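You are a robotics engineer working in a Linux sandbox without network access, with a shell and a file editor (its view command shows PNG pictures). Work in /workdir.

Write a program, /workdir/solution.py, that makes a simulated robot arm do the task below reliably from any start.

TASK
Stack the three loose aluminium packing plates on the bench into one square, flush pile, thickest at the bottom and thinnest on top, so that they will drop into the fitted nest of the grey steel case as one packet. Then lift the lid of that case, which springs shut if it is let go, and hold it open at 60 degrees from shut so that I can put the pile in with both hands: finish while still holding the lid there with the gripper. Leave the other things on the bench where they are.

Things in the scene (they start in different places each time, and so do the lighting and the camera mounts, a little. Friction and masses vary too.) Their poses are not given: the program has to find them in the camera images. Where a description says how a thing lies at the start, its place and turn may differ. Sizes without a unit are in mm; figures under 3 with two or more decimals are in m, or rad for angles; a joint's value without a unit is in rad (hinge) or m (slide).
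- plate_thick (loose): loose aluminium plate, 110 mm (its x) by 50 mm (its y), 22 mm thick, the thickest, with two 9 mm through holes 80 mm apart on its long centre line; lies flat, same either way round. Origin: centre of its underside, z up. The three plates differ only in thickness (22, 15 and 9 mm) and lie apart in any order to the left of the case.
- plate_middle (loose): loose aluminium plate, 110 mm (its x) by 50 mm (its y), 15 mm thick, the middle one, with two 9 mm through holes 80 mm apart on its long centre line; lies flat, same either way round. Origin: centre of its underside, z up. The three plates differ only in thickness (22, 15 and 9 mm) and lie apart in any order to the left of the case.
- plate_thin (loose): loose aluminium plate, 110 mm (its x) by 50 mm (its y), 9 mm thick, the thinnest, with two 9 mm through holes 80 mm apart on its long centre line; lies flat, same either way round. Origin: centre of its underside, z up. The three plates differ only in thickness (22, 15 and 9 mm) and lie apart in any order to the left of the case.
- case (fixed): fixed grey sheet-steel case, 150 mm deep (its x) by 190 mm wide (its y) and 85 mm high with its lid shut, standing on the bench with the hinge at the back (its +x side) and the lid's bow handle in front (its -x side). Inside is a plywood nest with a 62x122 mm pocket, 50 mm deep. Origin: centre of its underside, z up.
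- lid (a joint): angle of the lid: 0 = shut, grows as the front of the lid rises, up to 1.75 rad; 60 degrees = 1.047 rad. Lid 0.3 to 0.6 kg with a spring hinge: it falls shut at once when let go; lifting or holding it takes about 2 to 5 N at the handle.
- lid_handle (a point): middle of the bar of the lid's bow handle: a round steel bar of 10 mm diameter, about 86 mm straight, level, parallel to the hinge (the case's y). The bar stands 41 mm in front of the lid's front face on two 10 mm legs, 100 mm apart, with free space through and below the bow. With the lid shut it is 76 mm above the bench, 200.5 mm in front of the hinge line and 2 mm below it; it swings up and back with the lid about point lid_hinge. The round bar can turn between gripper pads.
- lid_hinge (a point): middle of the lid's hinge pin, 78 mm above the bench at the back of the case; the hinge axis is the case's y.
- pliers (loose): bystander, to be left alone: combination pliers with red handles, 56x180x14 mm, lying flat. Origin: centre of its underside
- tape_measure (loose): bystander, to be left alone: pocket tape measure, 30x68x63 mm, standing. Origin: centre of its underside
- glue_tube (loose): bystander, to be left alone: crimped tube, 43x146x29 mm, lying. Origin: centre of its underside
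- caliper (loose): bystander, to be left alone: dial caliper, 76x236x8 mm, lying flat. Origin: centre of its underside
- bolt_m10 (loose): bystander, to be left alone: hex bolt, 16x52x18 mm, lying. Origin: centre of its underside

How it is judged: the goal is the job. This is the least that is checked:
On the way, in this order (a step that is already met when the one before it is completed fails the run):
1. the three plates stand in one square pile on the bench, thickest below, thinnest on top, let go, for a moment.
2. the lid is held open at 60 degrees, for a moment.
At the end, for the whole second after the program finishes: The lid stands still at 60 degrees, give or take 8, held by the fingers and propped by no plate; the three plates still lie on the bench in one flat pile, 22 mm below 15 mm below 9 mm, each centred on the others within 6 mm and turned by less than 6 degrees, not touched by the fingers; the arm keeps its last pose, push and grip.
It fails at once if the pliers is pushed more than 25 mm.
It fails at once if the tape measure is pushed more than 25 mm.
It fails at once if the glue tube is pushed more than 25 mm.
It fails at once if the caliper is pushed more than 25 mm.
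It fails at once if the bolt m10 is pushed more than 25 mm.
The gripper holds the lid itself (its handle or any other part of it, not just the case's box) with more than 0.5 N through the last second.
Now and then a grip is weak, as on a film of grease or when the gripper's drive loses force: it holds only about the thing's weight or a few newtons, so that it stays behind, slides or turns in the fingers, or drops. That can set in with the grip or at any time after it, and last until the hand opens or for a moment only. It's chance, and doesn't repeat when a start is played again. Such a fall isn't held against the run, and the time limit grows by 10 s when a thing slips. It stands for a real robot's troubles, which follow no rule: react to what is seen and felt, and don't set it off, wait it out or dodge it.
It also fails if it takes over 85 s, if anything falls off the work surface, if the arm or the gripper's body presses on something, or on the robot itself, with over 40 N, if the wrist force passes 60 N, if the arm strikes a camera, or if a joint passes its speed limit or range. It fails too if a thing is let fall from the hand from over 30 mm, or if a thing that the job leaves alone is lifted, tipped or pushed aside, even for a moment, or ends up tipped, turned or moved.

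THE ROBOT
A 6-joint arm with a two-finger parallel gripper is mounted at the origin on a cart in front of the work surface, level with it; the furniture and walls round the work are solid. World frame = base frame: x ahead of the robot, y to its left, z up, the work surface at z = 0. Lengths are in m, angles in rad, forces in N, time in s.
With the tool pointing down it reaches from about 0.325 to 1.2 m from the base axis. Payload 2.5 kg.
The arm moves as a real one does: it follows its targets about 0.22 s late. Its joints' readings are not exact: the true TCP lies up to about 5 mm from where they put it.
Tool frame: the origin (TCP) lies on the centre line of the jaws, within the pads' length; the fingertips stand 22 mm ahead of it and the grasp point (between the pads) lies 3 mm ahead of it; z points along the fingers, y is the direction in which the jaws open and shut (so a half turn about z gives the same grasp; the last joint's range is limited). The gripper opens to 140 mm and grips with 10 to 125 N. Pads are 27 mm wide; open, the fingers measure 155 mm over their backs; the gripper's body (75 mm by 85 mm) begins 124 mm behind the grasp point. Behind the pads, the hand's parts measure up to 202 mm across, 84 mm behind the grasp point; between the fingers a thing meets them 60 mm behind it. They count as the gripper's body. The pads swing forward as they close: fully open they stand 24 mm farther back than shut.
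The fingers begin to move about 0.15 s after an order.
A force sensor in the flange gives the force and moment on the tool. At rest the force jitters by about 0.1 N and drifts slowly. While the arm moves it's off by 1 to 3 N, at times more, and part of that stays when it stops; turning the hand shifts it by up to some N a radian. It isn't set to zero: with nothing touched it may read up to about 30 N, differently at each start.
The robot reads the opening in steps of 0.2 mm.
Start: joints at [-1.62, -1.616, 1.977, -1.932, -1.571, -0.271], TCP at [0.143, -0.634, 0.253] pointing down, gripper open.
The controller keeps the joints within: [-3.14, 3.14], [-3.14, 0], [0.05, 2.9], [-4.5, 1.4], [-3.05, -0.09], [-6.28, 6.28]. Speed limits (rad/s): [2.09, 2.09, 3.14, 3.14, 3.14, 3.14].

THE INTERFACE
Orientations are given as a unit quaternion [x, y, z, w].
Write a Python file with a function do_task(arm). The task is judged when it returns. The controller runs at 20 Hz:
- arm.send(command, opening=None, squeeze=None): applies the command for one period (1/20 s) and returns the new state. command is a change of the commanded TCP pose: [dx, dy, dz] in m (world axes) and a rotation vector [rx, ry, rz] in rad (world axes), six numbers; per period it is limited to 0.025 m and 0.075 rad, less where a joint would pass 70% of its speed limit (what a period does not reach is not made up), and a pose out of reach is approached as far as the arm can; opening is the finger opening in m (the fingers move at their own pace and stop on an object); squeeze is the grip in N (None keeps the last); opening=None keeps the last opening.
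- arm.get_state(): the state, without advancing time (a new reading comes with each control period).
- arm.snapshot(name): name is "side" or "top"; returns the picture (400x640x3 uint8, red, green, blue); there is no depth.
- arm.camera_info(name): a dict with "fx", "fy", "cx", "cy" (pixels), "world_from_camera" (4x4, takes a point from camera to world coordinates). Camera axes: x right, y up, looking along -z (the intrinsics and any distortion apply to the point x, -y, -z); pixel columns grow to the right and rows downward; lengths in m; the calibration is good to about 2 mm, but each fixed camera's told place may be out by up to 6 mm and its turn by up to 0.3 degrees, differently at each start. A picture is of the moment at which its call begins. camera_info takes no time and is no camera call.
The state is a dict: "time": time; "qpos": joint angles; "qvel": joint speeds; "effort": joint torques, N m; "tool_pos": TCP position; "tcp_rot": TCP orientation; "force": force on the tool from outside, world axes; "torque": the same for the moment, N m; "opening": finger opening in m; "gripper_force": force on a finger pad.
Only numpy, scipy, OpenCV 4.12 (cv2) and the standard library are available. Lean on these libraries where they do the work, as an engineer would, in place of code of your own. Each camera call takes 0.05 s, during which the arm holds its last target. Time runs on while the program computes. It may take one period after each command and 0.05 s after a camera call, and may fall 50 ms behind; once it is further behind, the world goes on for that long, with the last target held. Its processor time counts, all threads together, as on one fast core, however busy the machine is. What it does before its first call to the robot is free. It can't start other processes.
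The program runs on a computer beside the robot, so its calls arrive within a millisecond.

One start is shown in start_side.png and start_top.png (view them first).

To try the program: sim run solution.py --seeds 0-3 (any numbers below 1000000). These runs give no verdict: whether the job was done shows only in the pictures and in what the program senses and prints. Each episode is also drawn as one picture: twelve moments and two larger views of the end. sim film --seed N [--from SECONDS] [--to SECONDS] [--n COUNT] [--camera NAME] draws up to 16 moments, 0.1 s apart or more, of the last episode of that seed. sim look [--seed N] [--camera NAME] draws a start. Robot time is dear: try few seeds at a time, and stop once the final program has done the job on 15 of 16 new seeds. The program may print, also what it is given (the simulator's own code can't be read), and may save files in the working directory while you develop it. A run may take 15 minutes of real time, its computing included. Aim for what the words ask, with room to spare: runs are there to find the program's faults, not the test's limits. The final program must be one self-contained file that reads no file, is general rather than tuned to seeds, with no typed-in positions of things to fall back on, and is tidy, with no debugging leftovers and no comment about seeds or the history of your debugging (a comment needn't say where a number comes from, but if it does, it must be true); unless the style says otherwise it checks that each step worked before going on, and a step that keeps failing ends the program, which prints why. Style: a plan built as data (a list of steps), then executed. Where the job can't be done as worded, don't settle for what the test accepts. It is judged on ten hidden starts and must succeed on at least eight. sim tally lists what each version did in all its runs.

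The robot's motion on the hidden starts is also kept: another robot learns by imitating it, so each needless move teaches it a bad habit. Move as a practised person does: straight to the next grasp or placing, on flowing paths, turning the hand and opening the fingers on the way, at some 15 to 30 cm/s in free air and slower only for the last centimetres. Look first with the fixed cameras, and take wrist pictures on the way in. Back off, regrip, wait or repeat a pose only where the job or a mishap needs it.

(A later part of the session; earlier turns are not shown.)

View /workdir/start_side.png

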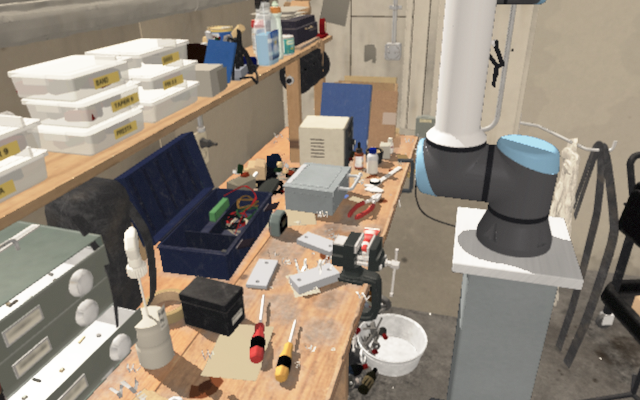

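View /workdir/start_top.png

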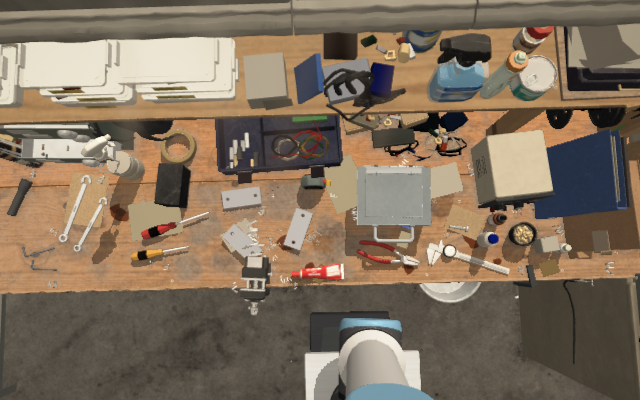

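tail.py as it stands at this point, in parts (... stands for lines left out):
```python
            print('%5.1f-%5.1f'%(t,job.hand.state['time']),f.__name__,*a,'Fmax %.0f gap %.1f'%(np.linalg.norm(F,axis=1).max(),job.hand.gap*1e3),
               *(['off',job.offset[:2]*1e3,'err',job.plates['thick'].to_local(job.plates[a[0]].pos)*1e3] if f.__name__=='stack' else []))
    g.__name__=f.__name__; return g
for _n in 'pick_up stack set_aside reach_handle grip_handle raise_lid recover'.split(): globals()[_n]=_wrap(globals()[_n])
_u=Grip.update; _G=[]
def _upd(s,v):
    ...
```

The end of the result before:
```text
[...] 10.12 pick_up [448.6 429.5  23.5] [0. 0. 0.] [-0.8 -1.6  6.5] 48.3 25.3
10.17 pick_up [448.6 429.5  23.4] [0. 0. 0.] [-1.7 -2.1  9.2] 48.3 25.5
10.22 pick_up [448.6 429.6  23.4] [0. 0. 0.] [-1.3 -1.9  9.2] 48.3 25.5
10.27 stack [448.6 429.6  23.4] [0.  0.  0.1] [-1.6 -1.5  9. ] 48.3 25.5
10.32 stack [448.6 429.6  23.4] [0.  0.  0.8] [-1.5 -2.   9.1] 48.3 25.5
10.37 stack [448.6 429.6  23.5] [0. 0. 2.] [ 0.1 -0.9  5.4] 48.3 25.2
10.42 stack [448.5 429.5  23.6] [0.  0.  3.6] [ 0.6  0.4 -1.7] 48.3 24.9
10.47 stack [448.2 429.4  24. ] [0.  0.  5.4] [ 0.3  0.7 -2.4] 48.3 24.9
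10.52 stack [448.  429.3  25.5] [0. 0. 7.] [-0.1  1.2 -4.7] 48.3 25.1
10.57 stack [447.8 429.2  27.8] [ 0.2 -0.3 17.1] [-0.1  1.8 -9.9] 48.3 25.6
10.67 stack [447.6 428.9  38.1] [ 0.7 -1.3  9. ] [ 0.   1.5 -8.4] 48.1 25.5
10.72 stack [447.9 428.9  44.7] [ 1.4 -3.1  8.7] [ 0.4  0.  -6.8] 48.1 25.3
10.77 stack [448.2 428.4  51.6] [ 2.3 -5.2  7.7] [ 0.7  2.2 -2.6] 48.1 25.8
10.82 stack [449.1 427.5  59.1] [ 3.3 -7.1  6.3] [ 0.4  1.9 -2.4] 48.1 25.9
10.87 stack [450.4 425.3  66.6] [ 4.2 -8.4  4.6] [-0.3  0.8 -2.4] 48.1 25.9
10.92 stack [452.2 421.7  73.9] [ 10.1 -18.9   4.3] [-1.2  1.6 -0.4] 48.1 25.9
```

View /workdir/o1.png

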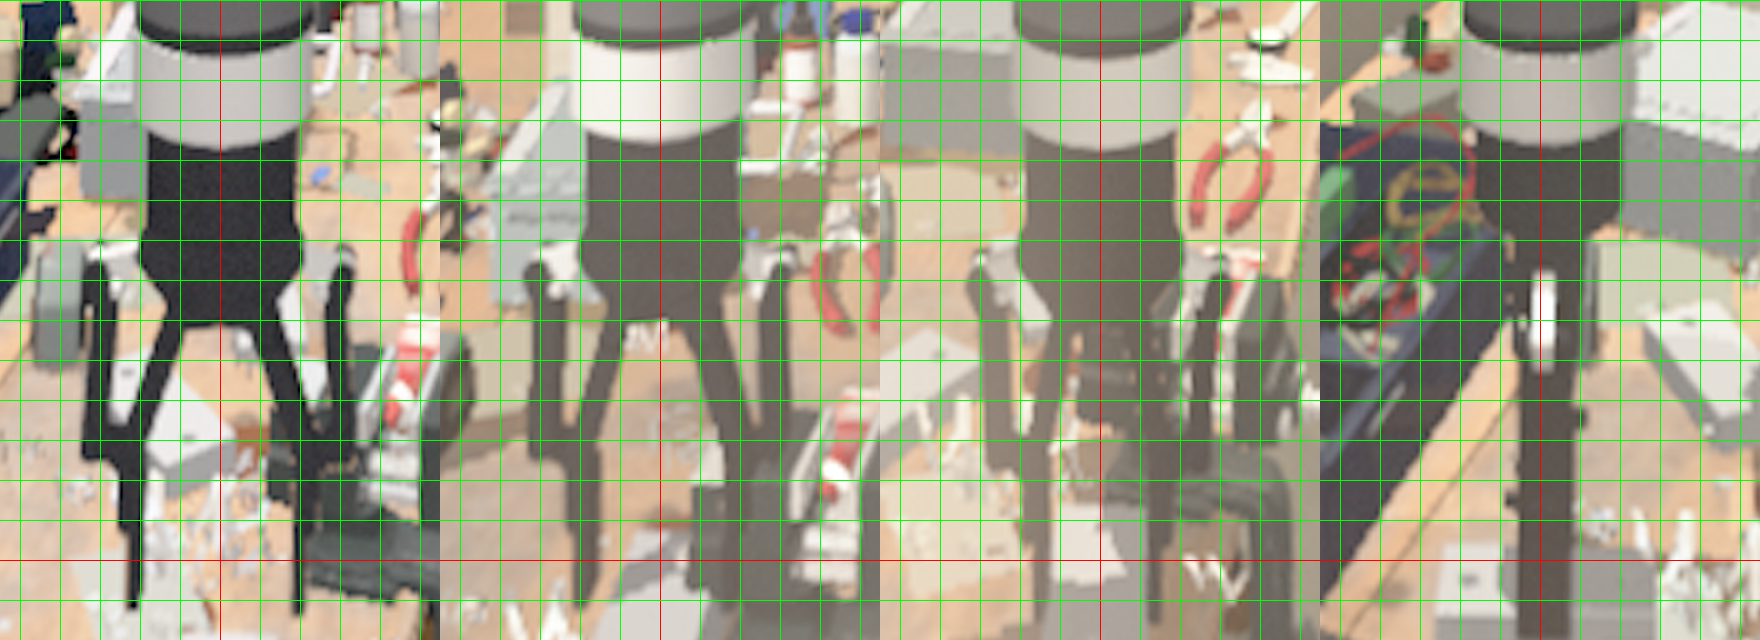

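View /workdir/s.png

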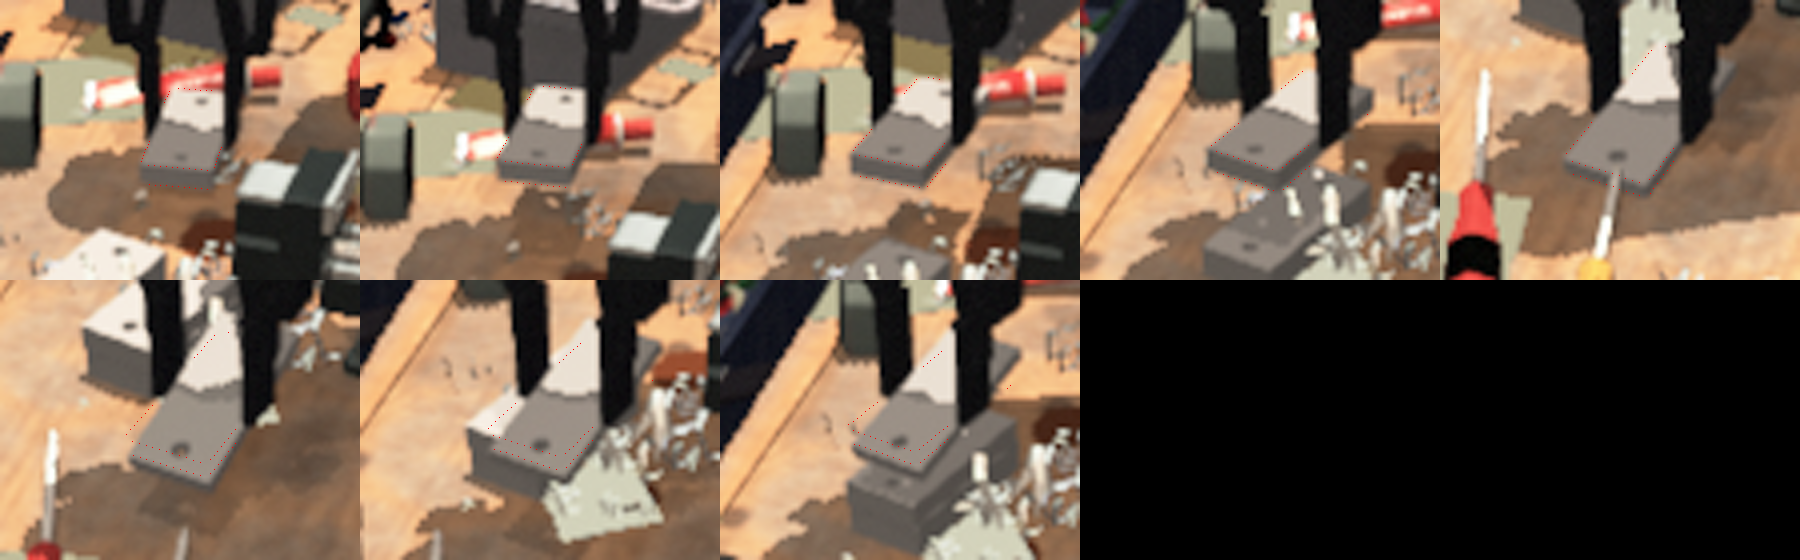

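```bash
cd /workdir; cat solution.py > exp.py; cat >> exp.py <<'E'
def do_task(arm):
    job=Job(arm);h=job.hand;h.opening=0.0;h.squeeze=10
    job.travel(np.array([.39,.335,.19]),rotation(np.pi/2*UP)@FLIP,.28,cruise=.22);h.arrive();h.run(.5)
    r=h.touch_down(.13);print(r,h.pos)
E
sim run exp.py --seeds 3
```

```text
seed 3: ran (25.85 s, 0.5 s of it while the program computed)
  peaks (forces smoothed over 0.04 s; joint_speed as a share of its limit): {'wrist_N': 1.43, 'joint_speed': 0.31}
  printed:
    False [0.39000226 0.33500435 0.06164549]
seed 3 drawn, picture: /workdir/pics/film_57_3.png
1 run
```

```bash
cd /workdir; python3 - <<'E'
s=open('solution.py').read()
a=s.index('class Clutter');b=s.index('# ---------------------------------------------------------------- moving')
s=s[:a]+'''# ---------------------------------------------------------------- what else stands on the bench

class HeightMap:
    """Things standing on the bench, as columns; tells how far points are from them."""
    CELL, LAYER = 0.003, 0.01

    def __init__(self, heights):
        layers = np.arange(0, heights.max() + 2 * self.LAYER, self.LAYER)
        self.heights = heights
        self.distance = np.array([cv2.distanceTransform((heights <= z).astype(np.uint8), cv2.DIST_L2, 5)
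                                  for z in layers]) * self.CELL

    def clearance(self, points):
        index = np.rint((points - [BENCH[0][0], BENCH[1][0], 0.005]) / [self.CELL, self.CELL, self.LAYER])
        i, j, k = np.moveaxis(np.clip(index, 0, np.roll(self.distance.shape, -1) - 1).astype(int), -1, 0)
        return self.distance[k, i, j]


def morph(mask, operation, size):
    return cv2.morphologyEx(mask, operation, cv2.getStructuringElement(cv2.MORPH_ELLIPSE, (size, size)))


def bulky_things(views, plates):
    """The space that looks dark from both cameras and rises from the bench: boxes, vise, tape measure."""
    ground = bench_grid(2 * HeightMap.CELL, 0.0)
    layers = np.arange(0.005, 0.16, HeightMap.LAYER)
    solid = np.ones((len(layers), *ground.shape[:2]), bool)
    for view, limit in zip(views, (0.66, 0.58)):
        red = view.picture[..., 0]
        pixels = view.camera.project(ground).astype(np.float32)
        wood = np.median(cv2.remap(red, pixels, None, cv2.INTER_NEAREST)[warmth(view.at(pixels)) > 0.5])
        dark = ((red < limit * wood) & (warmth(view.channels) < 0.5)).astype(np.uint8)
        not_plate = np.ones_like(dark)
        for plate in plates:
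            outline = view.camera.project(np.vstack([plate.rim(), plate.rim() - plate.height * UP]))
            cv2.fillConvexPoly(not_plate, cv2.convexHull(np.rint(outline).astype(np.int32)), 0)
        dark &= not_plate | (red < 0.25 * wood)
        dark = morph(morph(dark, cv2.MORPH_OPEN, 3), cv2.MORPH_CLOSE, 11)
        for layer, z in zip(solid, layers):
            layer &= cv2.remap(dark, view.camera.project(ground + z * UP).astype(np.float32), None, cv2.INTER_NEAREST) > 0
    labels, _ = ndimage.label(solid)
    standing = np.isin(labels, np.intersect1d(labels[0], labels[4])) & solid
    heights = (standing * (layers[:, None, None] + HeightMap.LAYER / 2)).max(0)
    return HeightMap(heights.repeat(2, 0).repeat(2, 1))


def low_things(top, plates):
    """Red tools, and long bright rods such as the blades of screwdrivers."""
    grid = bench_grid(HeightMap.CELL, 0.015)
    pixels = top.camera.project(grid).astype(np.float32)
    red, green, _ = cv2.split(cv2.remap(top.picture, pixels, None, cv2.INTER_LINEAR))
    heights = np.zeros(grid.shape[:2], np.float32)
    tools = morph((green < 0.37 * red).astype(np.uint8), cv2.MORPH_CLOSE, 7)
    for contour in cv2.findContours(tools, cv2.RETR_EXTERNAL, cv2.CHAIN_APPROX_SIMPLE)[0]:
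        if max(cv2.minAreaRect(contour)[1]) * HeightMap.CELL > 0.025:
            cv2.fillConvexPoly(heights, cv2.convexHull(contour), 0.035)
    heights = morph(heights, cv2.MORPH_DILATE, 3)

    bright = top.at(pixels)[..., BRIGHT]
    to_plate = np.min([plate.distance(grid - 0.015 * UP) for plate in plates], 0)
    rods = (morph(bright, cv2.MORPH_TOPHAT, 5) > 0.25 * bright) & (to_plate > 0.003)
    for contour in cv2.findContours(rods.astype(np.uint8), cv2.RETR_EXTERNAL, cv2.CHAIN_APPROX_NONE)[0]:
        width, length = np.sort(cv2.minAreaRect(contour)[1]) * HeightMap.CELL
        if length > 0.045 and width < 0.009:
            direction, middle = cv2.fitLine(contour, cv2.DIST_L2, 0, 0.01, 0.01).reshape(2, 2)
            along = (contour[:, 0] - middle) @ direction
            ends = []
            for reach, (j, i) in ((along.min(), contour[along.argmin(), 0]), (along.max(), contour[along.argmax(), 0])):
                hidden = max(ROD_LENGTH - length, 0.0) if to_plate[i, j] < 0.008 else 0.0   # no contrast over a plate
                ends.append(np.rint(middle + (reach + np.sign(reach) * (hidden + 0.006) / HeightMap.CELL) * direction))
            cv2.line(heights, *(end.astype(int).tolist() for end in ends), 0.025, 2)
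    return HeightMap(heights)


'''+s[b:]
s=s.replace("from scipy.optimize","from scipy import ndimage\nfrom scipy.optimize")
s=s.replace("BENCH = (","ROD_LENGTH = 0.11                           # of a screwdriver's blade\nBENCH = (")
s=s.replace('''    def edges(self, eye):''','''    def rim(self):
        """World points round the edge of the top face."""
        edges = replace(self, has_bow=False).edges(self.to_world(10 * UP))
        corners = [[x * self.size[0] / 2, y * self.size[1] / 2, self.height] for x in (-1, 1) for y in (-1, 1)]
        return self.to_world(np.vstack([edges[1::2, :3], corners]))

    def distance(self, points):
        half = np.r_[self.size, self.height] / 2
        return np.linalg.norm(np.maximum(np.abs(self.to_local(points) - half * UP) - half, 0), axis=-1)

    def edges(self, eye):''')
open('solution.py','w').write(s)
E
cat > t4.py <<'E'
from lib import *
from solution import *
import time,sys,os
if os.path.exists('surv.pkl'): SV=pickle.load(open('surv.pkl','rb'))
else: SV=[]
for d in D[len(SV):]:
    v=[View(Camera.from_info(d[n+'_i']),d[n][0]) for n in('top','side')]
    case,pl=survey(v);SV.append(([w.camera for w in v],case,pl))
pickle.dump(SV,open('surv.pkl','wb'))
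def get(i):
    c,case,pl=SV[i];return [View(c[k],D[i][n][0]) for k,n in enumerate(('top','side'))],case,dict(pl)
def pic(v,B,Lo,f=1.6):
    g=bench_grid(.003,.015);im=cv2.remap(v[0].picture,v[0].camera.project(g).astype('f4'),None,1)[...,::-1].copy()
    h=B.heights[:im.shape[0],:im.shape[1]];c=cv2.applyColorMap((h/.16*255).astype('u1'),cv2.COLORMAP_JET)
    im[h>0]=c[h>0]*.7+im[h>0]*.3; m=Lo.heights>0; im[m]=im[m]*.3+np.array([255,0,255])*.7
    return cv2.resize(im[:130,115:335][::-1,::-1],None,fx=f,fy=f)
if __name__=='__main__':
  o=[]
  for i in range(40):
    v,case,pl=get(i);t=time.time();B=bulky_things(v,list(pl.values()));Lo=low_things(v[0],list(pl.values()));t=time.time()-t
    o.append(pic(v,B,Lo,1.7))
  print(t);cv2.imwrite('o1.png',np.vstack([np.hstack(o[i:i+5]) for i in range(0,len(o),5)]))
E
python3 t4.py
```

View /workdir/o1.png

```text
0.055838823318481445
```

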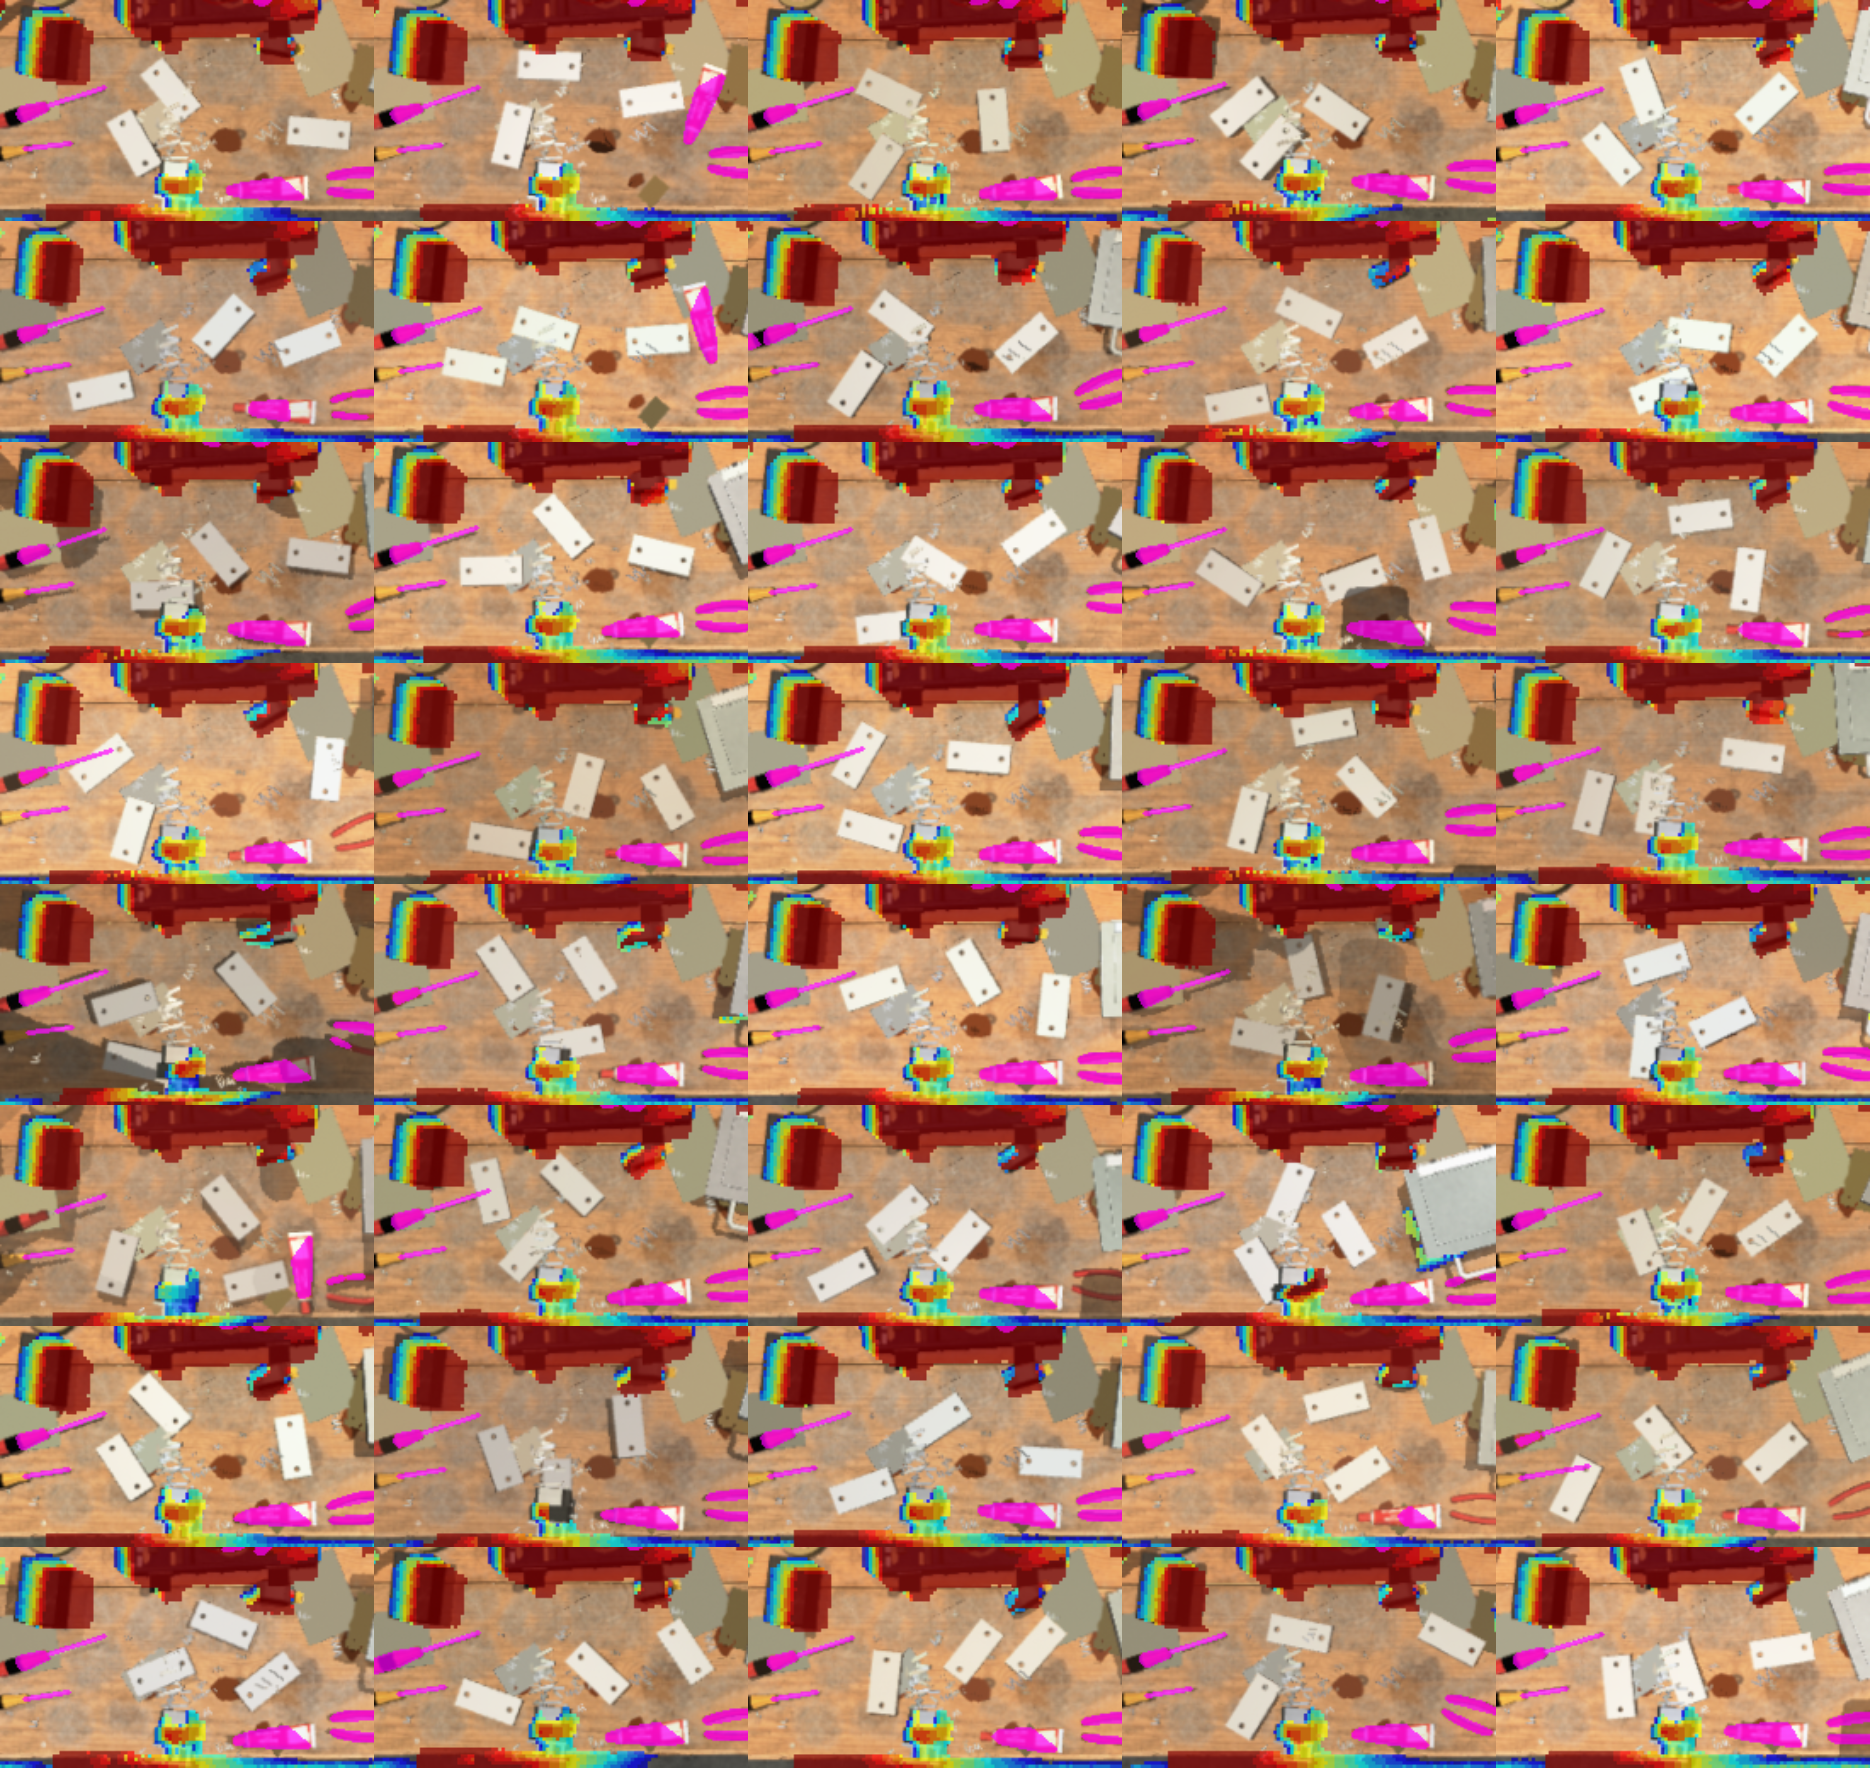

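```bash
cd /workdir; python3 - <<'E'
s=open('solution.py').read()
a=s.index('class HeightMap');
s=s[:a]+'''class HeightMap:
    """Things standing on the bench, as columns."""
    CELL, LAYER = 0.003, 0.01

    def __init__(self, heights):
        def to_nearest(mask):
            return np.minimum(cv2.distanceTransform((~mask).astype(np.uint8), cv2.DIST_L2, 5) * self.CELL, 1.0)

        layers = [heights > z for z in np.arange(0, heights.max() + 2 * self.LAYER, self.LAYER) + 1e-4]
        self.distance = np.array([to_nearest(layer) - to_nearest(~layer) for layer in layers])

    def clearance(self, points):
        """The level distance from each point to the nearest column at its height; negative inside one."""
        index = np.rint((points - [BENCH[0][0], BENCH[1][0], self.LAYER / 2]) / [self.CELL, self.CELL, self.LAYER])
        i, j, k = np.moveaxis(np.clip(index, 0, np.roll(self.distance.shape, -1) - 1).astype(int), -1, 0)
        return self.distance[k, i, j]


def morph(mask, operation, size):
    return cv2.morphologyEx(mask, operation, cv2.getStructuringElement(cv2.MORPH_ELLIPSE, (size, size)))


def find_bulky_things(views, plates):
    """The space that looks dark from both cameras and rises from the bench: boxes, vise, tape measure."""
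    ground = bench_grid(2 * HeightMap.CELL, 0.0)
    layers = np.arange(0.5, 12) * HeightMap.LAYER
    on_bench = ndimage.minimum_filter1d(warmth(views[0].seen_at(ground)).mean(1) > 0.15, 5)
    solid = np.ones((len(layers), *ground.shape[:2]), bool) & on_bench[:, None]
    for view, limit in zip(views, (0.66, 0.58)):
        red = view.picture[..., 0]
        wood = np.median(view.sample(red, ground)[warmth(view.seen_at(ground)) > 0.5])
        not_plate = np.ones_like(red)
        for plate in plates:
            outline = view.camera.project(np.vstack([plate.rim(), plate.rim() - plate.height * UP]))
            cv2.fillConvexPoly(not_plate, cv2.convexHull(np.rint(outline).astype(np.int32)), 0)
        dark = (red < np.where(not_plate, limit, 0.25) * wood) & (warmth(view.channels) < 0.5)
        dark = morph(morph(dark.astype(np.uint8), cv2.MORPH_OPEN, 3), cv2.MORPH_CLOSE, 11)
        solid &= [view.sample(dark, ground + z * UP) > 0 for z in layers]
    labels, _ = ndimage.label(solid)
    standing = solid & np.isin(labels, np.intersect1d(labels[0], labels[4]))
    heights = (standing * (layers[:, None, None] + HeightMap.LAYER / 2)).max(0)
    return HeightMap(heights.repeat(2, 0).repeat(2, 1))


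def find_red_tools(top):
    red, green, blue = cv2.split(top.sample(top.picture, bench_grid(HeightMap.CELL, 0.015)).astype(np.float32))
    tools = (green < 0.55 * red) & (red - green > 3.5 * (green - blue)) & (red - green > 30)
    tools = morph(tools.astype(np.uint8), cv2.MORPH_CLOSE, 7)
    heights = np.zeros_like(red)
    for contour in cv2.findContours(tools, cv2.RETR_EXTERNAL, cv2.CHAIN_APPROX_SIMPLE)[0]:
        if max(cv2.minAreaRect(contour)[1]) * HeightMap.CELL > 0.025:
            cv2.fillConvexPoly(heights, cv2.convexHull(contour), 0.04)
    return HeightMap(morph(heights, cv2.MORPH_DILATE, 3))


def find_rods(top, plates):
    """Long bright rods, such as the blades of screwdrivers. They can reach over the thin plate unseen."""
    grid = bench_grid(HeightMap.CELL, 0.015)
    bright = top.seen_at(grid)[..., BRIGHT]
    to_plate = {name: plate.distance(level(grid)) for name, plate in plates.items()}
    rods = (morph(bright, cv2.MORPH_TOPHAT, 5) > 0.25 * bright) & (np.min(list(to_plate.values()), 0) > 0.003)
    heights = np.zeros_like(bright)
    for contour in cv2.findContours(rods.astype(np.uint8), cv2.RETR_EXTERNAL, cv2.CHAIN_APPROX_NONE)[0]:
        width, length = np.sort(cv2.minAreaRect(contour)[1]) * HeightMap.CELL
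        if length > 0.036 and width < min(0.009, length / 6):
            direction, middle = cv2.fitLine(contour, cv2.DIST_L2, 0, 0.01, 0.01).reshape(2, 2)
            along = (contour[:, 0] - middle) @ direction
            ends = []
            for k in (along.argmin(), along.argmax()):
                j, i = contour[k, 0]
                hidden = max(ROD_LENGTH - length, 0.0) if to_plate["thin"][i, j] < 0.012 else 0.0
                reach = along[k] + np.sign(along[k]) * (hidden + 0.006) / HeightMap.CELL
                ends.append(np.rint(middle + reach * direction).astype(int).tolist())
            cv2.line(heights, *ends, 0.02, 2)
    return HeightMap(heights)


class Surroundings:
    """Everything that hand and plates should keep clear of."""

    def __init__(self, views, case, plates):
        self.case, self.plates = case, plates
        self.bulky = find_bulky_things(views, plates.values())
        self.tools = find_red_tools(views[0])
        self.rods = find_rods(views[0], plates)

    def risk(self, points, but=(), margin=0.0025, rods=True):
        """Rates sets of points (the last axis but one): near 0 when well clear, 1 or more on contact.

        The plates named in but are left out. The bulky things are mapped too large, so they weigh less.
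        """
        def nearness(distances):
            least = np.min(distances, 0).min(-1)
            return np.exp(-np.maximum(least, 0) / margin) - np.minimum(least, 0) / 0.015

        boxes = [self.case] + [plate for name, plate in self.plates.items() if name not in but]
        maps = [self.tools, self.rods] if rods else [self.tools]
        sharp = [box.distance(points) for box in boxes] + [m.clearance(points) for m in maps]
        return 8 * nearness(sharp) + nearness([self.bulky.clearance(points)])

    def clear_spot(self, name):
        """A place near the plates with room for this plate and the fingers at any yaw, or None."""
        grid = bench_grid(0.006, 0.005)
        others = [plate.distance(grid) for other, plate in self.plates.items() if other != name]
        room = np.min([self.bulky.clearance(grid + 0.05 * UP) - 0.01, self.tools.clearance(grid) - 0.005,
                       self.rods.clearance(grid), self.case.to_local(grid)[..., 1] - LID_WIDTH / 2 - 0.02, *others], 0)
        away = np.linalg.norm(level(grid - np.mean([p.pos for p in self.plates.values()], 0)), axis=2)
        fits = (room > 0.068) & (away < 0.3) & (grid[..., 0] > SAFE_X)
        score = np.where(fits, np.minimum(room, 0.09) - 0.1 * away, -9)
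        return level(grid[np.unravel_index(np.argmax(score), score.shape)]) if fits.any() else None


'''+s[s.index('# ---------------------------------------------------------------- moving'):]

s=s.replace('''    def seen_at(self, points):
        return self.at(self.camera.project(points))
''','''    def seen_at(self, points):
        return self.at(self.camera.project(points))

    def sample(self, image, points):
        """The values at these world points of another image that has the picture's size."""
        return cv2.remap(image, self.camera.project(points).astype(np.float32), None, cv2.INTER_LINEAR)
''')
s=s.replace("FLUSH_SHIFT, ","SAFE_X = 0.42                               # plates are not put nearer to the robot than this\nFLUSH_SHIFT, ",1)
s=s.replace("CRUISE_HEIGHT = 0.100                       # of the TCP: takes a plate over the tape measure","CRUISE_HEIGHT = 0.110                       # of the TCP: takes a plate well over the tape measure")
s=s.replace("PICK_OPENING, RELEASE_OPENING, BAR_OPENING = 0.074, 0.066, 0.034","""RELEASE_OPENING, BAR_OPENING = 0.060, 0.034
USUAL_OFFSET = np.array([0.0035, 0.0, 0.0])  # typical offset from the arm's readings to the cameras' world""")
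s=s.replace("25.0, 20.0, 10.0","30.0, 20.0, 10.0")
s=s.replace('''def duration(''','''def hand_points(opening):
    """The lower outline of pads and links in the tool frame, with the space that the pads sweep in closing."""
    half, tip = opening / 2, tip_reach(min(opening, PLATE_WIDTH))
    rows = [(y, tip, 0.0135) for y in np.linspace(min(half, PLATE_WIDTH / 2), half + 0.007, 4)]
    rows += [(half + 0.013, -0.025, 0.0135), (half + 0.022, -0.048, 0.0175), (half + 0.031, -0.048, 0.0175)]
    return np.array([[x, side * y, z] for y, z, wide in rows for x in np.linspace(-wide, wide, 5) for side in (-1, 1)])


def duration(''')
a=s.index('@dataclass\nclass Move');b=s.index('class Hand')
s=s[:a]+'''@dataclass
class Move:
    """A smooth displacement; overlapping moves add up to one flowing path."""
    start: float
    length: float
    shift: Callable             # of the share of the move that is done
    turn: np.ndarray

    @classmethod
    def straight(cls, start, length, shift, turn=np.zeros(3), bow=np.zeros(3)):
        return cls(start, length, lambda s: s * shift + np.sin(np.pi * s) * bow, turn)

    @property
    def end(self):
        return self.start + self.length

    def share(self, time):
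        ramp = min(0.4, self.length / 2)

        def ramped(t):
            early = np.clip(t, 0.0, ramp)
            return early / 2 - ramp / (2 * np.pi) * np.sin(np.pi * early / ramp) + np.maximum(t - ramp, 0.0)

        return (ramped(time - self.start) - ramped(time - self.end + ramp)) / (self.length - ramp)


def arch(time, start, goal, turn, speed, cruise, bow, straight_up, straight_down):
    """The moves of one arch: up to the cruising height, across while turning, and down to the goal.

    Its corners are rounded, but for about straight_up above the start and straight_down above the goal.
    """
    rise, drop = max(cruise - start[2], 0.0), cruise - goal[2]
    up = Move.straight(time, duration(rise, RISE_SPEED), rise * UP)
    across = level(goal - start) + min(cruise - start[2], 0.0) * UP
    length = max(duration(np.hypot(np.linalg.norm(across), 2.2 * np.linalg.norm(bow)), speed),
                 duration(np.linalg.norm(turn), TURN_SPEED))
    wait = min(straight_up / RISE_SPEED + 0.1, up.length) if straight_up > 0 and rise > 0 else 0.0
    over = Move.straight(time + wait, length, across, turn, bow)
    descent = duration(drop, 0.8 * RISE_SPEED)
    overlap = descent * max(0.0, 1 - straight_down / drop)
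    down = Move.straight(max(over.end - overlap, up.end - 0.2), descent, -drop * UP)
    return [up, over, down]


'''+s[b:]
a=s.index('    def queue(self');b=s.index('    def turn_to')
s=s[:a]+'''    def queue(self, length, shift, turn=np.zeros(3)):
        self.moves.append(Move.straight(self.clock, length, shift, turn))

    def rise_to(self, height):
        rise = max(height - self.goal[2], 0.0)
        self.queue(duration(rise, RISE_SPEED), rise * UP)

'''+s[b:]
s=s.replace("max((m.start + m.length - self.clock","max((m.end - self.clock").replace("if m.start + m.length > self.clock","if m.end > self.clock")
a=s.index('class Job');b=s.index('def holds_bar')
s=s[:a]+'''class Job:
    """The robot, its cameras and what it knows of the bench."""

    def __init__(self, arm):
        self.arm = arm
        self.cameras = {name: Camera.from_info(arm.camera_info(name)) for name in ("top", "side")}
        views = [self.look("top"), self.look("side")]
        self.case, self.plates = survey(views)
        self.cameras = {"top": views[0].camera, "side": views[1].camera}
        self.around = Surroundings(views, self.case, self.plates)
        self.hand = Hand(arm)
        self.offset, self.offset_cov = USUAL_OFFSET, np.eye(2) * 0.0028 ** 2
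        self.grip = None            # of the plate in the hand
        self.handled = None         # name of the plate last handled, until its place is confirmed
        self.extra_depth = 0.0      # grips go deeper once the fingers have shut above a plate
        self.no_load = None         # force reading just before the bar is gripped

    def look(self, name):
        return View(self.cameras[name], self.arm.snapshot(name))

    def glance(self, name):
        """A picture taken without breaking the hand's stride."""
        self.hand.tick(2)
        return self.look(name)

    def site(self, name, on):
        """The pose for a plate on another plate or on the "bench", turned from its own by as little as can be."""
        plate, thick = self.plates[name], self.plates["thick"]
        if on == "bench":
            spot = self.around.clear_spot(name)
            if spot is None:
                raise Failure(f"there is no bare place for the {name} plate")
            return Box(spot, rotation(np.arctan2(plate.rot[1, 0], plate.rot[0, 0]) * UP), plate.height)
        lower = self.plates[on]
        rot = thick.rot if thick.rot[:, 0] @ plate.rot[:, 0] > 0 else thick.rot * [-1, -1, 1]
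        return Box(level(lower.pos + thick.pos) / 2 + lower.top[2] * UP, rot, plate.height, shows_foot=False)

    def choose_grasp(self, name, site):
        """Where to put the TCP (in the plate's frame) and how far to open, clear of things here and at the site."""
        plate = self.plates[name]
        height = tip_reach(PLATE_WIDTH) + plate.height / 3 - self.extra_depth
        across = plate.rot[:2, 1]
        narrow = PLATE_WIDTH + 2 * (0.002 + 2.5 * np.sqrt(across @ self.offset_cov @ across))
        shifts = np.array([[x, 0.0, height] for x in np.linspace(-0.036, 0.036, 19)])
        at_site = self.around.risk(site.to_world(hand_points(RELEASE_OPENING) @ FLIP + shifts[:, None]),
                                   but=(name, "thick", "middle") if site.pos[2] > 0 else (name,))
        beneath = [other for other, box in self.plates.items() if box.top[2] < plate.pos[2] + 0.002]
        options = []
        for opening, bias in ((narrow + 0.006, 0.0), (narrow, 0.08)):
            here = self.around.risk(plate.to_world(hand_points(opening) @ FLIP + shifts[:, None]), but=(name, *beneath))
            cost = bias + here + 0.7 * at_site + 0.3 * (shifts[:, 0] / 0.036) ** 2
            options.append((cost.min(), shifts[cost.argmin()], opening))
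        return min(options, key=lambda option: option[0])[1:]

    def way_out(self, name, site):
        """The shift that slides the held plate out from under whatever reaches over it; mostly none."""
        hand, plate = self.hand, self.grip.held()
        above = np.vstack([plate.rim(), plate.face().reshape(-1, 3)[::2]]) + 0.005 * UP
        if plate.pos[2] > 0.003 or self.around.risk(above, but=THICKNESS) < 1:
            return np.zeros(3)
        shifts = np.array([[np.cos(a) * d, np.sin(a) * d, 0.0] for a in np.radians(np.arange(0, 360, 15))
                           for d in np.arange(0.012, 0.11, 0.012)])
        fingers = hand.pos + self.offset + hand_points(PLATE_WIDTH)[::3] @ hand.rot.T
        on_the_way = np.array([0.33, 0.67, 1.0])[:, None, None, None] * shifts[:, None]
        cost = (self.around.risk(above[::2] + shifts[:, None], but=(name,))
                + self.around.risk(fingers + on_the_way, but=(name,)).max(0)
                + self.around.risk(plate.rim()[::2] - 0.003 * UP + on_the_way[:2], but=(name,), rods=False).mean(0)
                + 6 * np.linalg.norm(shifts, axis=1) + 3 * np.linalg.norm(site.pos - plate.pos - shifts, axis=1)
                + 100 * np.maximum(min(SAFE_X, plate.pos[0]) - plate.pos[0] - shifts[:, 0], 0))
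        return shifts[cost.argmin()]

    def travel(self, goal, rot, speed, points, but=(), cruise=CRUISE_HEIGHT, straight_down=0.035, wait=0.0):
        """Queues the shortest arch to the goal that keeps these points (tool frame) clear of things."""
        hand = self.hand
        start, turn = hand.goal, hand.turn_to(rot)
        span = level(goal - start)
        if np.linalg.norm(span) < 0.02:
            cruise = max(min(cruise, start[2]), goal[2] + 0.012)
        inner = min(INNER_REACH, *(np.linalg.norm(level(p)) for p in (start, goal)))

        def moves(bow, straight_up, straight_down):
            return arch(hand.clock + wait, start, goal, turn, speed, cruise, bow * np.cross(UP, span),
                        straight_up, straight_down)

        def cost(*shape):
            planned = moves(*shape)
            times = np.linspace(hand.clock, max(m.end for m in planned), 30)[:, None]
            path = hand.target + sum(m.shift(m.share(times)) - m.shift(m.share(hand.clock)) for m in hand.moves + planned)
            rots = Rotation.from_rotvec(planned[1].share(times) * turn).as_matrix() @ hand.target_rot
            swept = (path + self.offset)[:, None] + points @ rots.transpose(0, 2, 1)
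            too_near = np.maximum(inner - np.linalg.norm(level(path), axis=1), 0)
            return self.around.risk(swept, but, margin=0.006).sum() + 0.5 * times[-1, 0] + 10 * too_near.sum()

        straight_up = 0.025 if hand.target[2] < cruise - 0.04 else 0.0
        bow = min(np.linspace(-0.3, 0.3, 9), key=lambda b: cost(b, straight_up, straight_down))
        corners = min(product((straight_up, cruise), (straight_down, cruise)), key=lambda c: cost(bow, *c))
        hand.moves += moves(bow, *corners)


# ---------------------------------------------------------------- the steps

def inspect(job, name, cameras):
    """Looks in passing at a plate that was laid down. Returns whether it could be seen well."""
    views = [job.glance(camera) for camera in cameras]
    plate = job.plates[name]
    clear = [view for view in views if support(view, fit_box([view], plate)) > 0.5]
    if clear:
        job.plates[name] = fit_box(clear, plate)
        if plate.pos[2] > 0.003 and not is_stacked(job, name):
            raise Mishap(f"the {name} plate is not flush on the pile")
    return bool(clear)


def pick_up(job, name, on):
    """Grips a plate across its width, checking on the way the plate that was laid down before."""
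    hand, plate = job.hand, job.plates[name]
    grasp, opening = job.choose_grasp(name, job.site(name, on))
    job.travel(plate.to_world(grasp) - job.offset, plate.rot @ FLIP, TRAVEL_SPEED, hand_points(opening)[::3], (name,))
    hand.opening = opening
    if job.handled is not None:
        hand.run(hand.time_left - 0.8)
        inspect(job, job.handled, ("top", "side"))
    job.handled = name
    if not hand.arrive():
        raise Mishap(f"the fingers met something on the way down to the {name} plate")
    hand.run(0.1)
    no_load = hand.usual_force

    def give_way():
        if (hand.force - no_load)[2] > 2 * BUMP_FORCE:
            hand.target[2] = hand.pos[2] + 0.0005

    hand.close(PLATE_SQUEEZE, give_way)
    if hand.gap < PLATE_WIDTH / 2:
        job.extra_depth = 0.002
    if abs(hand.gap - PLATE_WIDTH) > 0.006:
        raise Mishap(f"the fingers closed to {hand.gap * 1000:.0f} mm on the {name} plate")
    job.grip = Grip(hand, plate, job.offset, job.offset_cov)


def lay_down(job, name, on):
    """Carries the held plate to its site, steering by the side camera, and lets go once it feels it touch."""
    hand, grip = job.hand, job.grip
    site, hover = job.site(name, on), 0.0025
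    rot = rotation(hand.turn_to(site.rot @ FLIP)) @ hand.target_rot

    def hand_pose():
        turned = rotation(-grip.estimate[3] * UP) @ rot
        return site.pos + hover * UP - grip.plate_at(np.zeros(3), turned, grip.estimate).pos, turned

    slide = job.way_out(name, site)
    if slide.any():
        hand.queue(duration(np.linalg.norm(slide), SLIDE_SPEED), slide + 0.0005 * UP)
    underside = (grip.held().rim() - site.height * UP - job.offset - hand.pos) @ hand.rot
    points = np.vstack([hand_points(PLATE_WIDTH)[::4], underside[::2]])
    goal, aimed = hand_pose()
    job.travel(goal, aimed, CARRY_SPEED, points, (name, on), straight_down=0.02, wait=max(hand.time_left - 0.15, 0))
    next_look, landed = hand.clock + 0.3, False
    while hand.moves:
        if hand.clock >= next_look and hand.time_left > 0.35 and hand.target[2] > goal[2] - site.pos[2] + 0.005:
            grip.update(job.glance("side"))
            goal, turned = hand_pose()
            hand.queue(0.3, goal - hand.goal, rotation_vector(turned @ aimed.T))
            aimed, next_look = turned, hand.clock + 0.25
        hand.tick()
        if hand.gap < PLATE_WIDTH - 0.008:
            raise Mishap(f"the {name} plate slipped from the fingers")
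        if grip.held().pos[2] < 0.003:
            job.plates[name] = grip.held()
        if hand.time_left < 0.5 and hand.pos[2] < goal[2] + 0.025 and hand.pressed(BUMP_FORCE):
            hand.back_off(0.0005)
            landed = True
    job.plates[name] = site
    if not landed and not hand.touch_down(hover + 0.005):
        raise Mishap(f"the {name} plate was not felt to touch down")
    job.offset, job.offset_cov = np.r_[grip.estimate[:2], 0.0], grip.cov[:2, :2] + np.eye(2) * 0.001 ** 2
    hand.opening = RELEASE_OPENING
    hand.run(0.25)
    hand.rise_to(CRUISE_HEIGHT)
    hand.run(0.35)
    inspect(job, name, ("side",))


def reach_handle(job):
    """Brings the open fingers round the bar from above, and checks the pile from both cameras on the way."""
    hand, case = job.hand, job.case
    rot = case.rot @ rotation(np.pi / 2 * UP) @ FLIP
    job.travel(case.to_world(BAR) - job.offset, rot, TRAVEL_SPEED, hand_points(BAR_OPENING)[::3],
               cruise=LID_TOP + 0.05, straight_down=0.04)
    hand.run(min(0.3, hand.time_left - 0.7))
    hand.opening = BAR_OPENING
    if job.handled is not None:
        hand.run(hand.time_left - 0.7)
        if not inspect(job, job.handled, ("top", "side")):
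            raise Mishap("the top of the pile is not to be seen")
        job.handled = None
    if not hand.arrive():
        raise Mishap("the fingers met something on the way down to the handle")


'''+s[b:]
s=s.replace('''    def edges_in_sight''','''    def held(self):
        return self.plate_at(self.hand.pos, self.hand.rot, self.estimate)

    def edges_in_sight''')
s=s.replace('''    hand.queue_path(duration(LID_ANGLE * np.linalg.norm(lever), LID_SPEED), path, -HOLD_LEAN * axis)
    hand.queue(0.5, delay=hand.time_left)       # lets the arm come to rest
''','''    length = duration(LID_ANGLE * np.linalg.norm(lever), LID_SPEED)
    hand.moves.append(Move(hand.clock, length, path, -HOLD_LEAN * axis))
    hand.queue(length + 0.5, np.zeros(3))       # lets the arm come to rest
''')
s=s.replace("RISE_SPEED, LID_SPEED, TOUCH_SPEED = 0.28, 0.22, 0.18, 0.12, 0.007","RISE_SPEED = 0.28, 0.22, 0.18\nLID_SPEED, SLIDE_SPEED, TOUCH_SPEED = 0.12, 0.10, 0.007")
s=s.replace("import permutations","import permutations, product")
a=s.index('def make_plan');b=s.index('def do_task')
s=s[:a]+'''def make_plan(job):
    """The steps that are still to be done."""
    thick, middle, thin = (job.plates[n] for n in THICKNESS)
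    transfers = []
    if not is_stacked(job, "middle"):
        if covered_share(thick, thin) + covered_share(middle, thin) > 0:
            transfers.append(("thin", "bench"))
        no_room_above = job.around.bulky.clearance(thick.rim() + 0.03 * UP).min() < -0.003
        if ((no_room_above or thick.pos[2] > 0.003) and covered_share(thick, middle) == 0
                and job.around.clear_spot("thick") is not None):
            transfers.append(("thick", "bench"))
        transfers.append(("middle", "thick"))
    if not is_stacked(job, "thin"):
        transfers.append(("thin", "middle"))
    plan = [Step(action, transfer) for transfer in transfers for action in (pick_up, lay_down)]
    return plan + [Step(reach_handle), Step(grip_handle), Step(raise_lid)]


def recover(job):
    """Frees the hand after a mishap and, if a plate was concerned, finds out where the plates are."""
    hand, name = job.hand, job.handled
    hand.brake()
    job.handled = None
    hand.opening = BAR_OPENING if name is None else max(hand.gap, RELEASE_OPENING)
    hand.run(0.2)
    hand.rise_to(LID_TOP + 0.03 if name is None else 0.085)
    hand.arrive()
    if name is None:
        return
    plate = job.plates[name]
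    if plate.pos[2] < 0.003:
        side = job.look("side")
        seen = fit_nearby(side, replace(plate, pos=level(plate.pos)), 0.008)
        unmoved = np.linalg.norm(seen.pos - plate.pos) < 0.004
        if support(side, seen) > (0.4 if unmoved else 0.65):
            job.plates[name] = seen
            return
    aside = job.case.to_world(BAR) + 0.08 * UP
    job.travel(aside, hand.target_rot, TRAVEL_SPEED, hand_points(RELEASE_OPENING)[::3], cruise=aside[2] + 0.001)
    hand.arrive()
    views = [job.look("top"), job.look("side")]
    others = [n for n in THICKNESS if n != name]
    job.plates[name] = find_stray_plate(views, job.case, THICKNESS[name], [job.plates[n] for n in others])
    for other in others:
        plate = job.plates[other]
        if all(covered_share(plate, upper) < 0.6 for upper in job.plates.values()):
            job.plates[other] = fit_box(views, plate, (5.0, 3.0, 1.5))


'''+s[b:]
s=s.replace('''return " ".join([self.action.__name__, *self.arguments])''','''return f"{self.action.__name__}({', '.join(self.arguments)})"''')
open('solution.py','w').write(s)
t=open('tail.py').read()
t=t.replace("pick_up stack set_aside","pick_up lay_down").replace("=='stack'","=='lay_down'")
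t=t.replace("VERB=int","""_cg=Job.choose_grasp;_wo=Job.way_out
def _c(s,*a):
    r=_cg(s,*a)
    if abs(r[0][0])>.001: print('      grasp shift %.0f opening %.0f'%(r[0][0]*1e3,r[1]*1e3))
    return r
def _w(s,*a):
    r=_wo(s,*a)
    if r.any(): print('      slide',r*1e3)
    return r
Job.choose_grasp=_c;Job.way_out=_w
VERB=int""")
open('tail.py','w').write(t)
E
cat > t5.py <<'E'
# offline dry run with a kinematic stand-in for the arm: draws grasps, slides and paths
from t4 import *
import solution as S
class Arm:
    def __init__(s,d):
        s.d=d;s.p=d['s']['tool_pos'].copy();s.r=Rotation.from_quat(d['s']['tcp_rot']);s.o=.14;s.t=0;s.log=[];s.last=time.process_time();s.cpu=[];s.hold=0
    def get_state(s): return dict(time=s.t,tool_pos=s.p,tcp_rot=s.r.as_quat(),force=np.zeros(3),opening=s.o)
    def camera_info(s,n): return s.d[n+'_i']
    def snapshot(s,n): s.t+=.05;return s.d[n][0]
    def send(s,c,opening=None,squeeze=None):
        s.cpu.append(time.process_time()-s.last)
        s.p=s.p+c[:3];s.r=Rotation.from_rotvec(c[3:])*s.r;s.t+=.05
        if opening is not None: s.o=opening if opening>0 else (.049 if s.p[2]<.07 else .009)
        s.log.append((s.p,s.r.as_matrix(),s.o));s.last=time.process_time();return s.get_state()
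S.inspect=lambda *a:True;S.Grip.update=lambda *a:None;S.Hand.touch_down=lambda *a:True
o=[];F=3.2
ids=[int(x) for x in sys.argv[1:]] or range(40)
for i in ids:
    v,case,pl=get(i)
    def sv(views):
        for w,u in zip(views,v): w.camera=u.camera
        return case,pl
    S.survey=sv;a=Arm(D[i]);job=Job(a);a.last=time.process_time()
    g=bench_grid(.003,.015);im=v[0].sample(v[0].picture,g)[...,::-1].copy();A=job.around
    for m,c,z in((A.bulky,(255,120,0),.07),(A.tools,(255,0,255),0),(A.rods,(255,0,255),0)):
        k=m.clearance(level(g)+z*UP)<0;im[k]=im[k]*.5+np.array(c)*.5
    im=cv2.resize(im[:125,125:325][::-1,::-1],None,fx=F,fy=F)
    px=lambda p:(int((324.5-(p[1]+.4)/.003)*F),int((124.5-(p[0]-.32)/.003)*F))
    out=[]
    for st in make_plan(job):
        n=len(a.log);st.action(job,*st.arguments)
        if st.action is pick_up:
            p,R,w=a.log[-8];P=p+job.offset+hand_points(w)@R.T
            for q in P: cv2.circle(im,px(q),0,(0,160,0) if q[2]<.04 else (0,255,255),2)
            nm=st.arguments[0];sl=job.way_out(nm,job.site(*st.arguments))
            out.append('%s s%.0f w%.0f r%.2f'%(nm,job.grip.estimate[2]*1e3,w*1e3,A.risk(P,(nm,)))+(' slide%.0f'%(np.linalg.norm(sl)*1e3) if sl.any() else ''))
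            if sl.any():
                for q in job.grip.held().rim()+sl: cv2.circle(im,px(q),0,(0,0,255),2)
        if st.action is lay_down:
            for p,R,w in a.log[n:]: cv2.circle(im,px(p+job.offset),0,(0,0,0),2)
    cv2.putText(im,str(i),(5,20),0,.7,(255,255,255),2)
    print(i,out,'T %.1f cpu %.0f'%(a.t,max(a.cpu)*1e3));o.append(im)
for k in range(0,len(o),15):
    q=o[k:k+15];q+=[q[0]*0]*(-len(q)%3);cv2.imwrite('p%d.png'%(k//15),np.vstack([np.hstack(q[j:j+3]) for j in range(0,len(q),3)]))
E
OMP_NUM_THREADS=1 OPENBLAS_NUM_THREADS=1 python3 t5.py
```

```text
Traceback (most recent call last):
  File "/workdir/t5.py", line 31, in <module>
    n=len(a.log);st.action(job,*st.arguments)
                 ~~~~~~~~~^^^^^^^^^^^^^^^^^^^
  File "/workdir/solution.py", line 944, in lay_down
    raise Mishap(f"the {name} plate slipped from the fingers")
solution.Mishap: the middle plate slipped from the fingers
```

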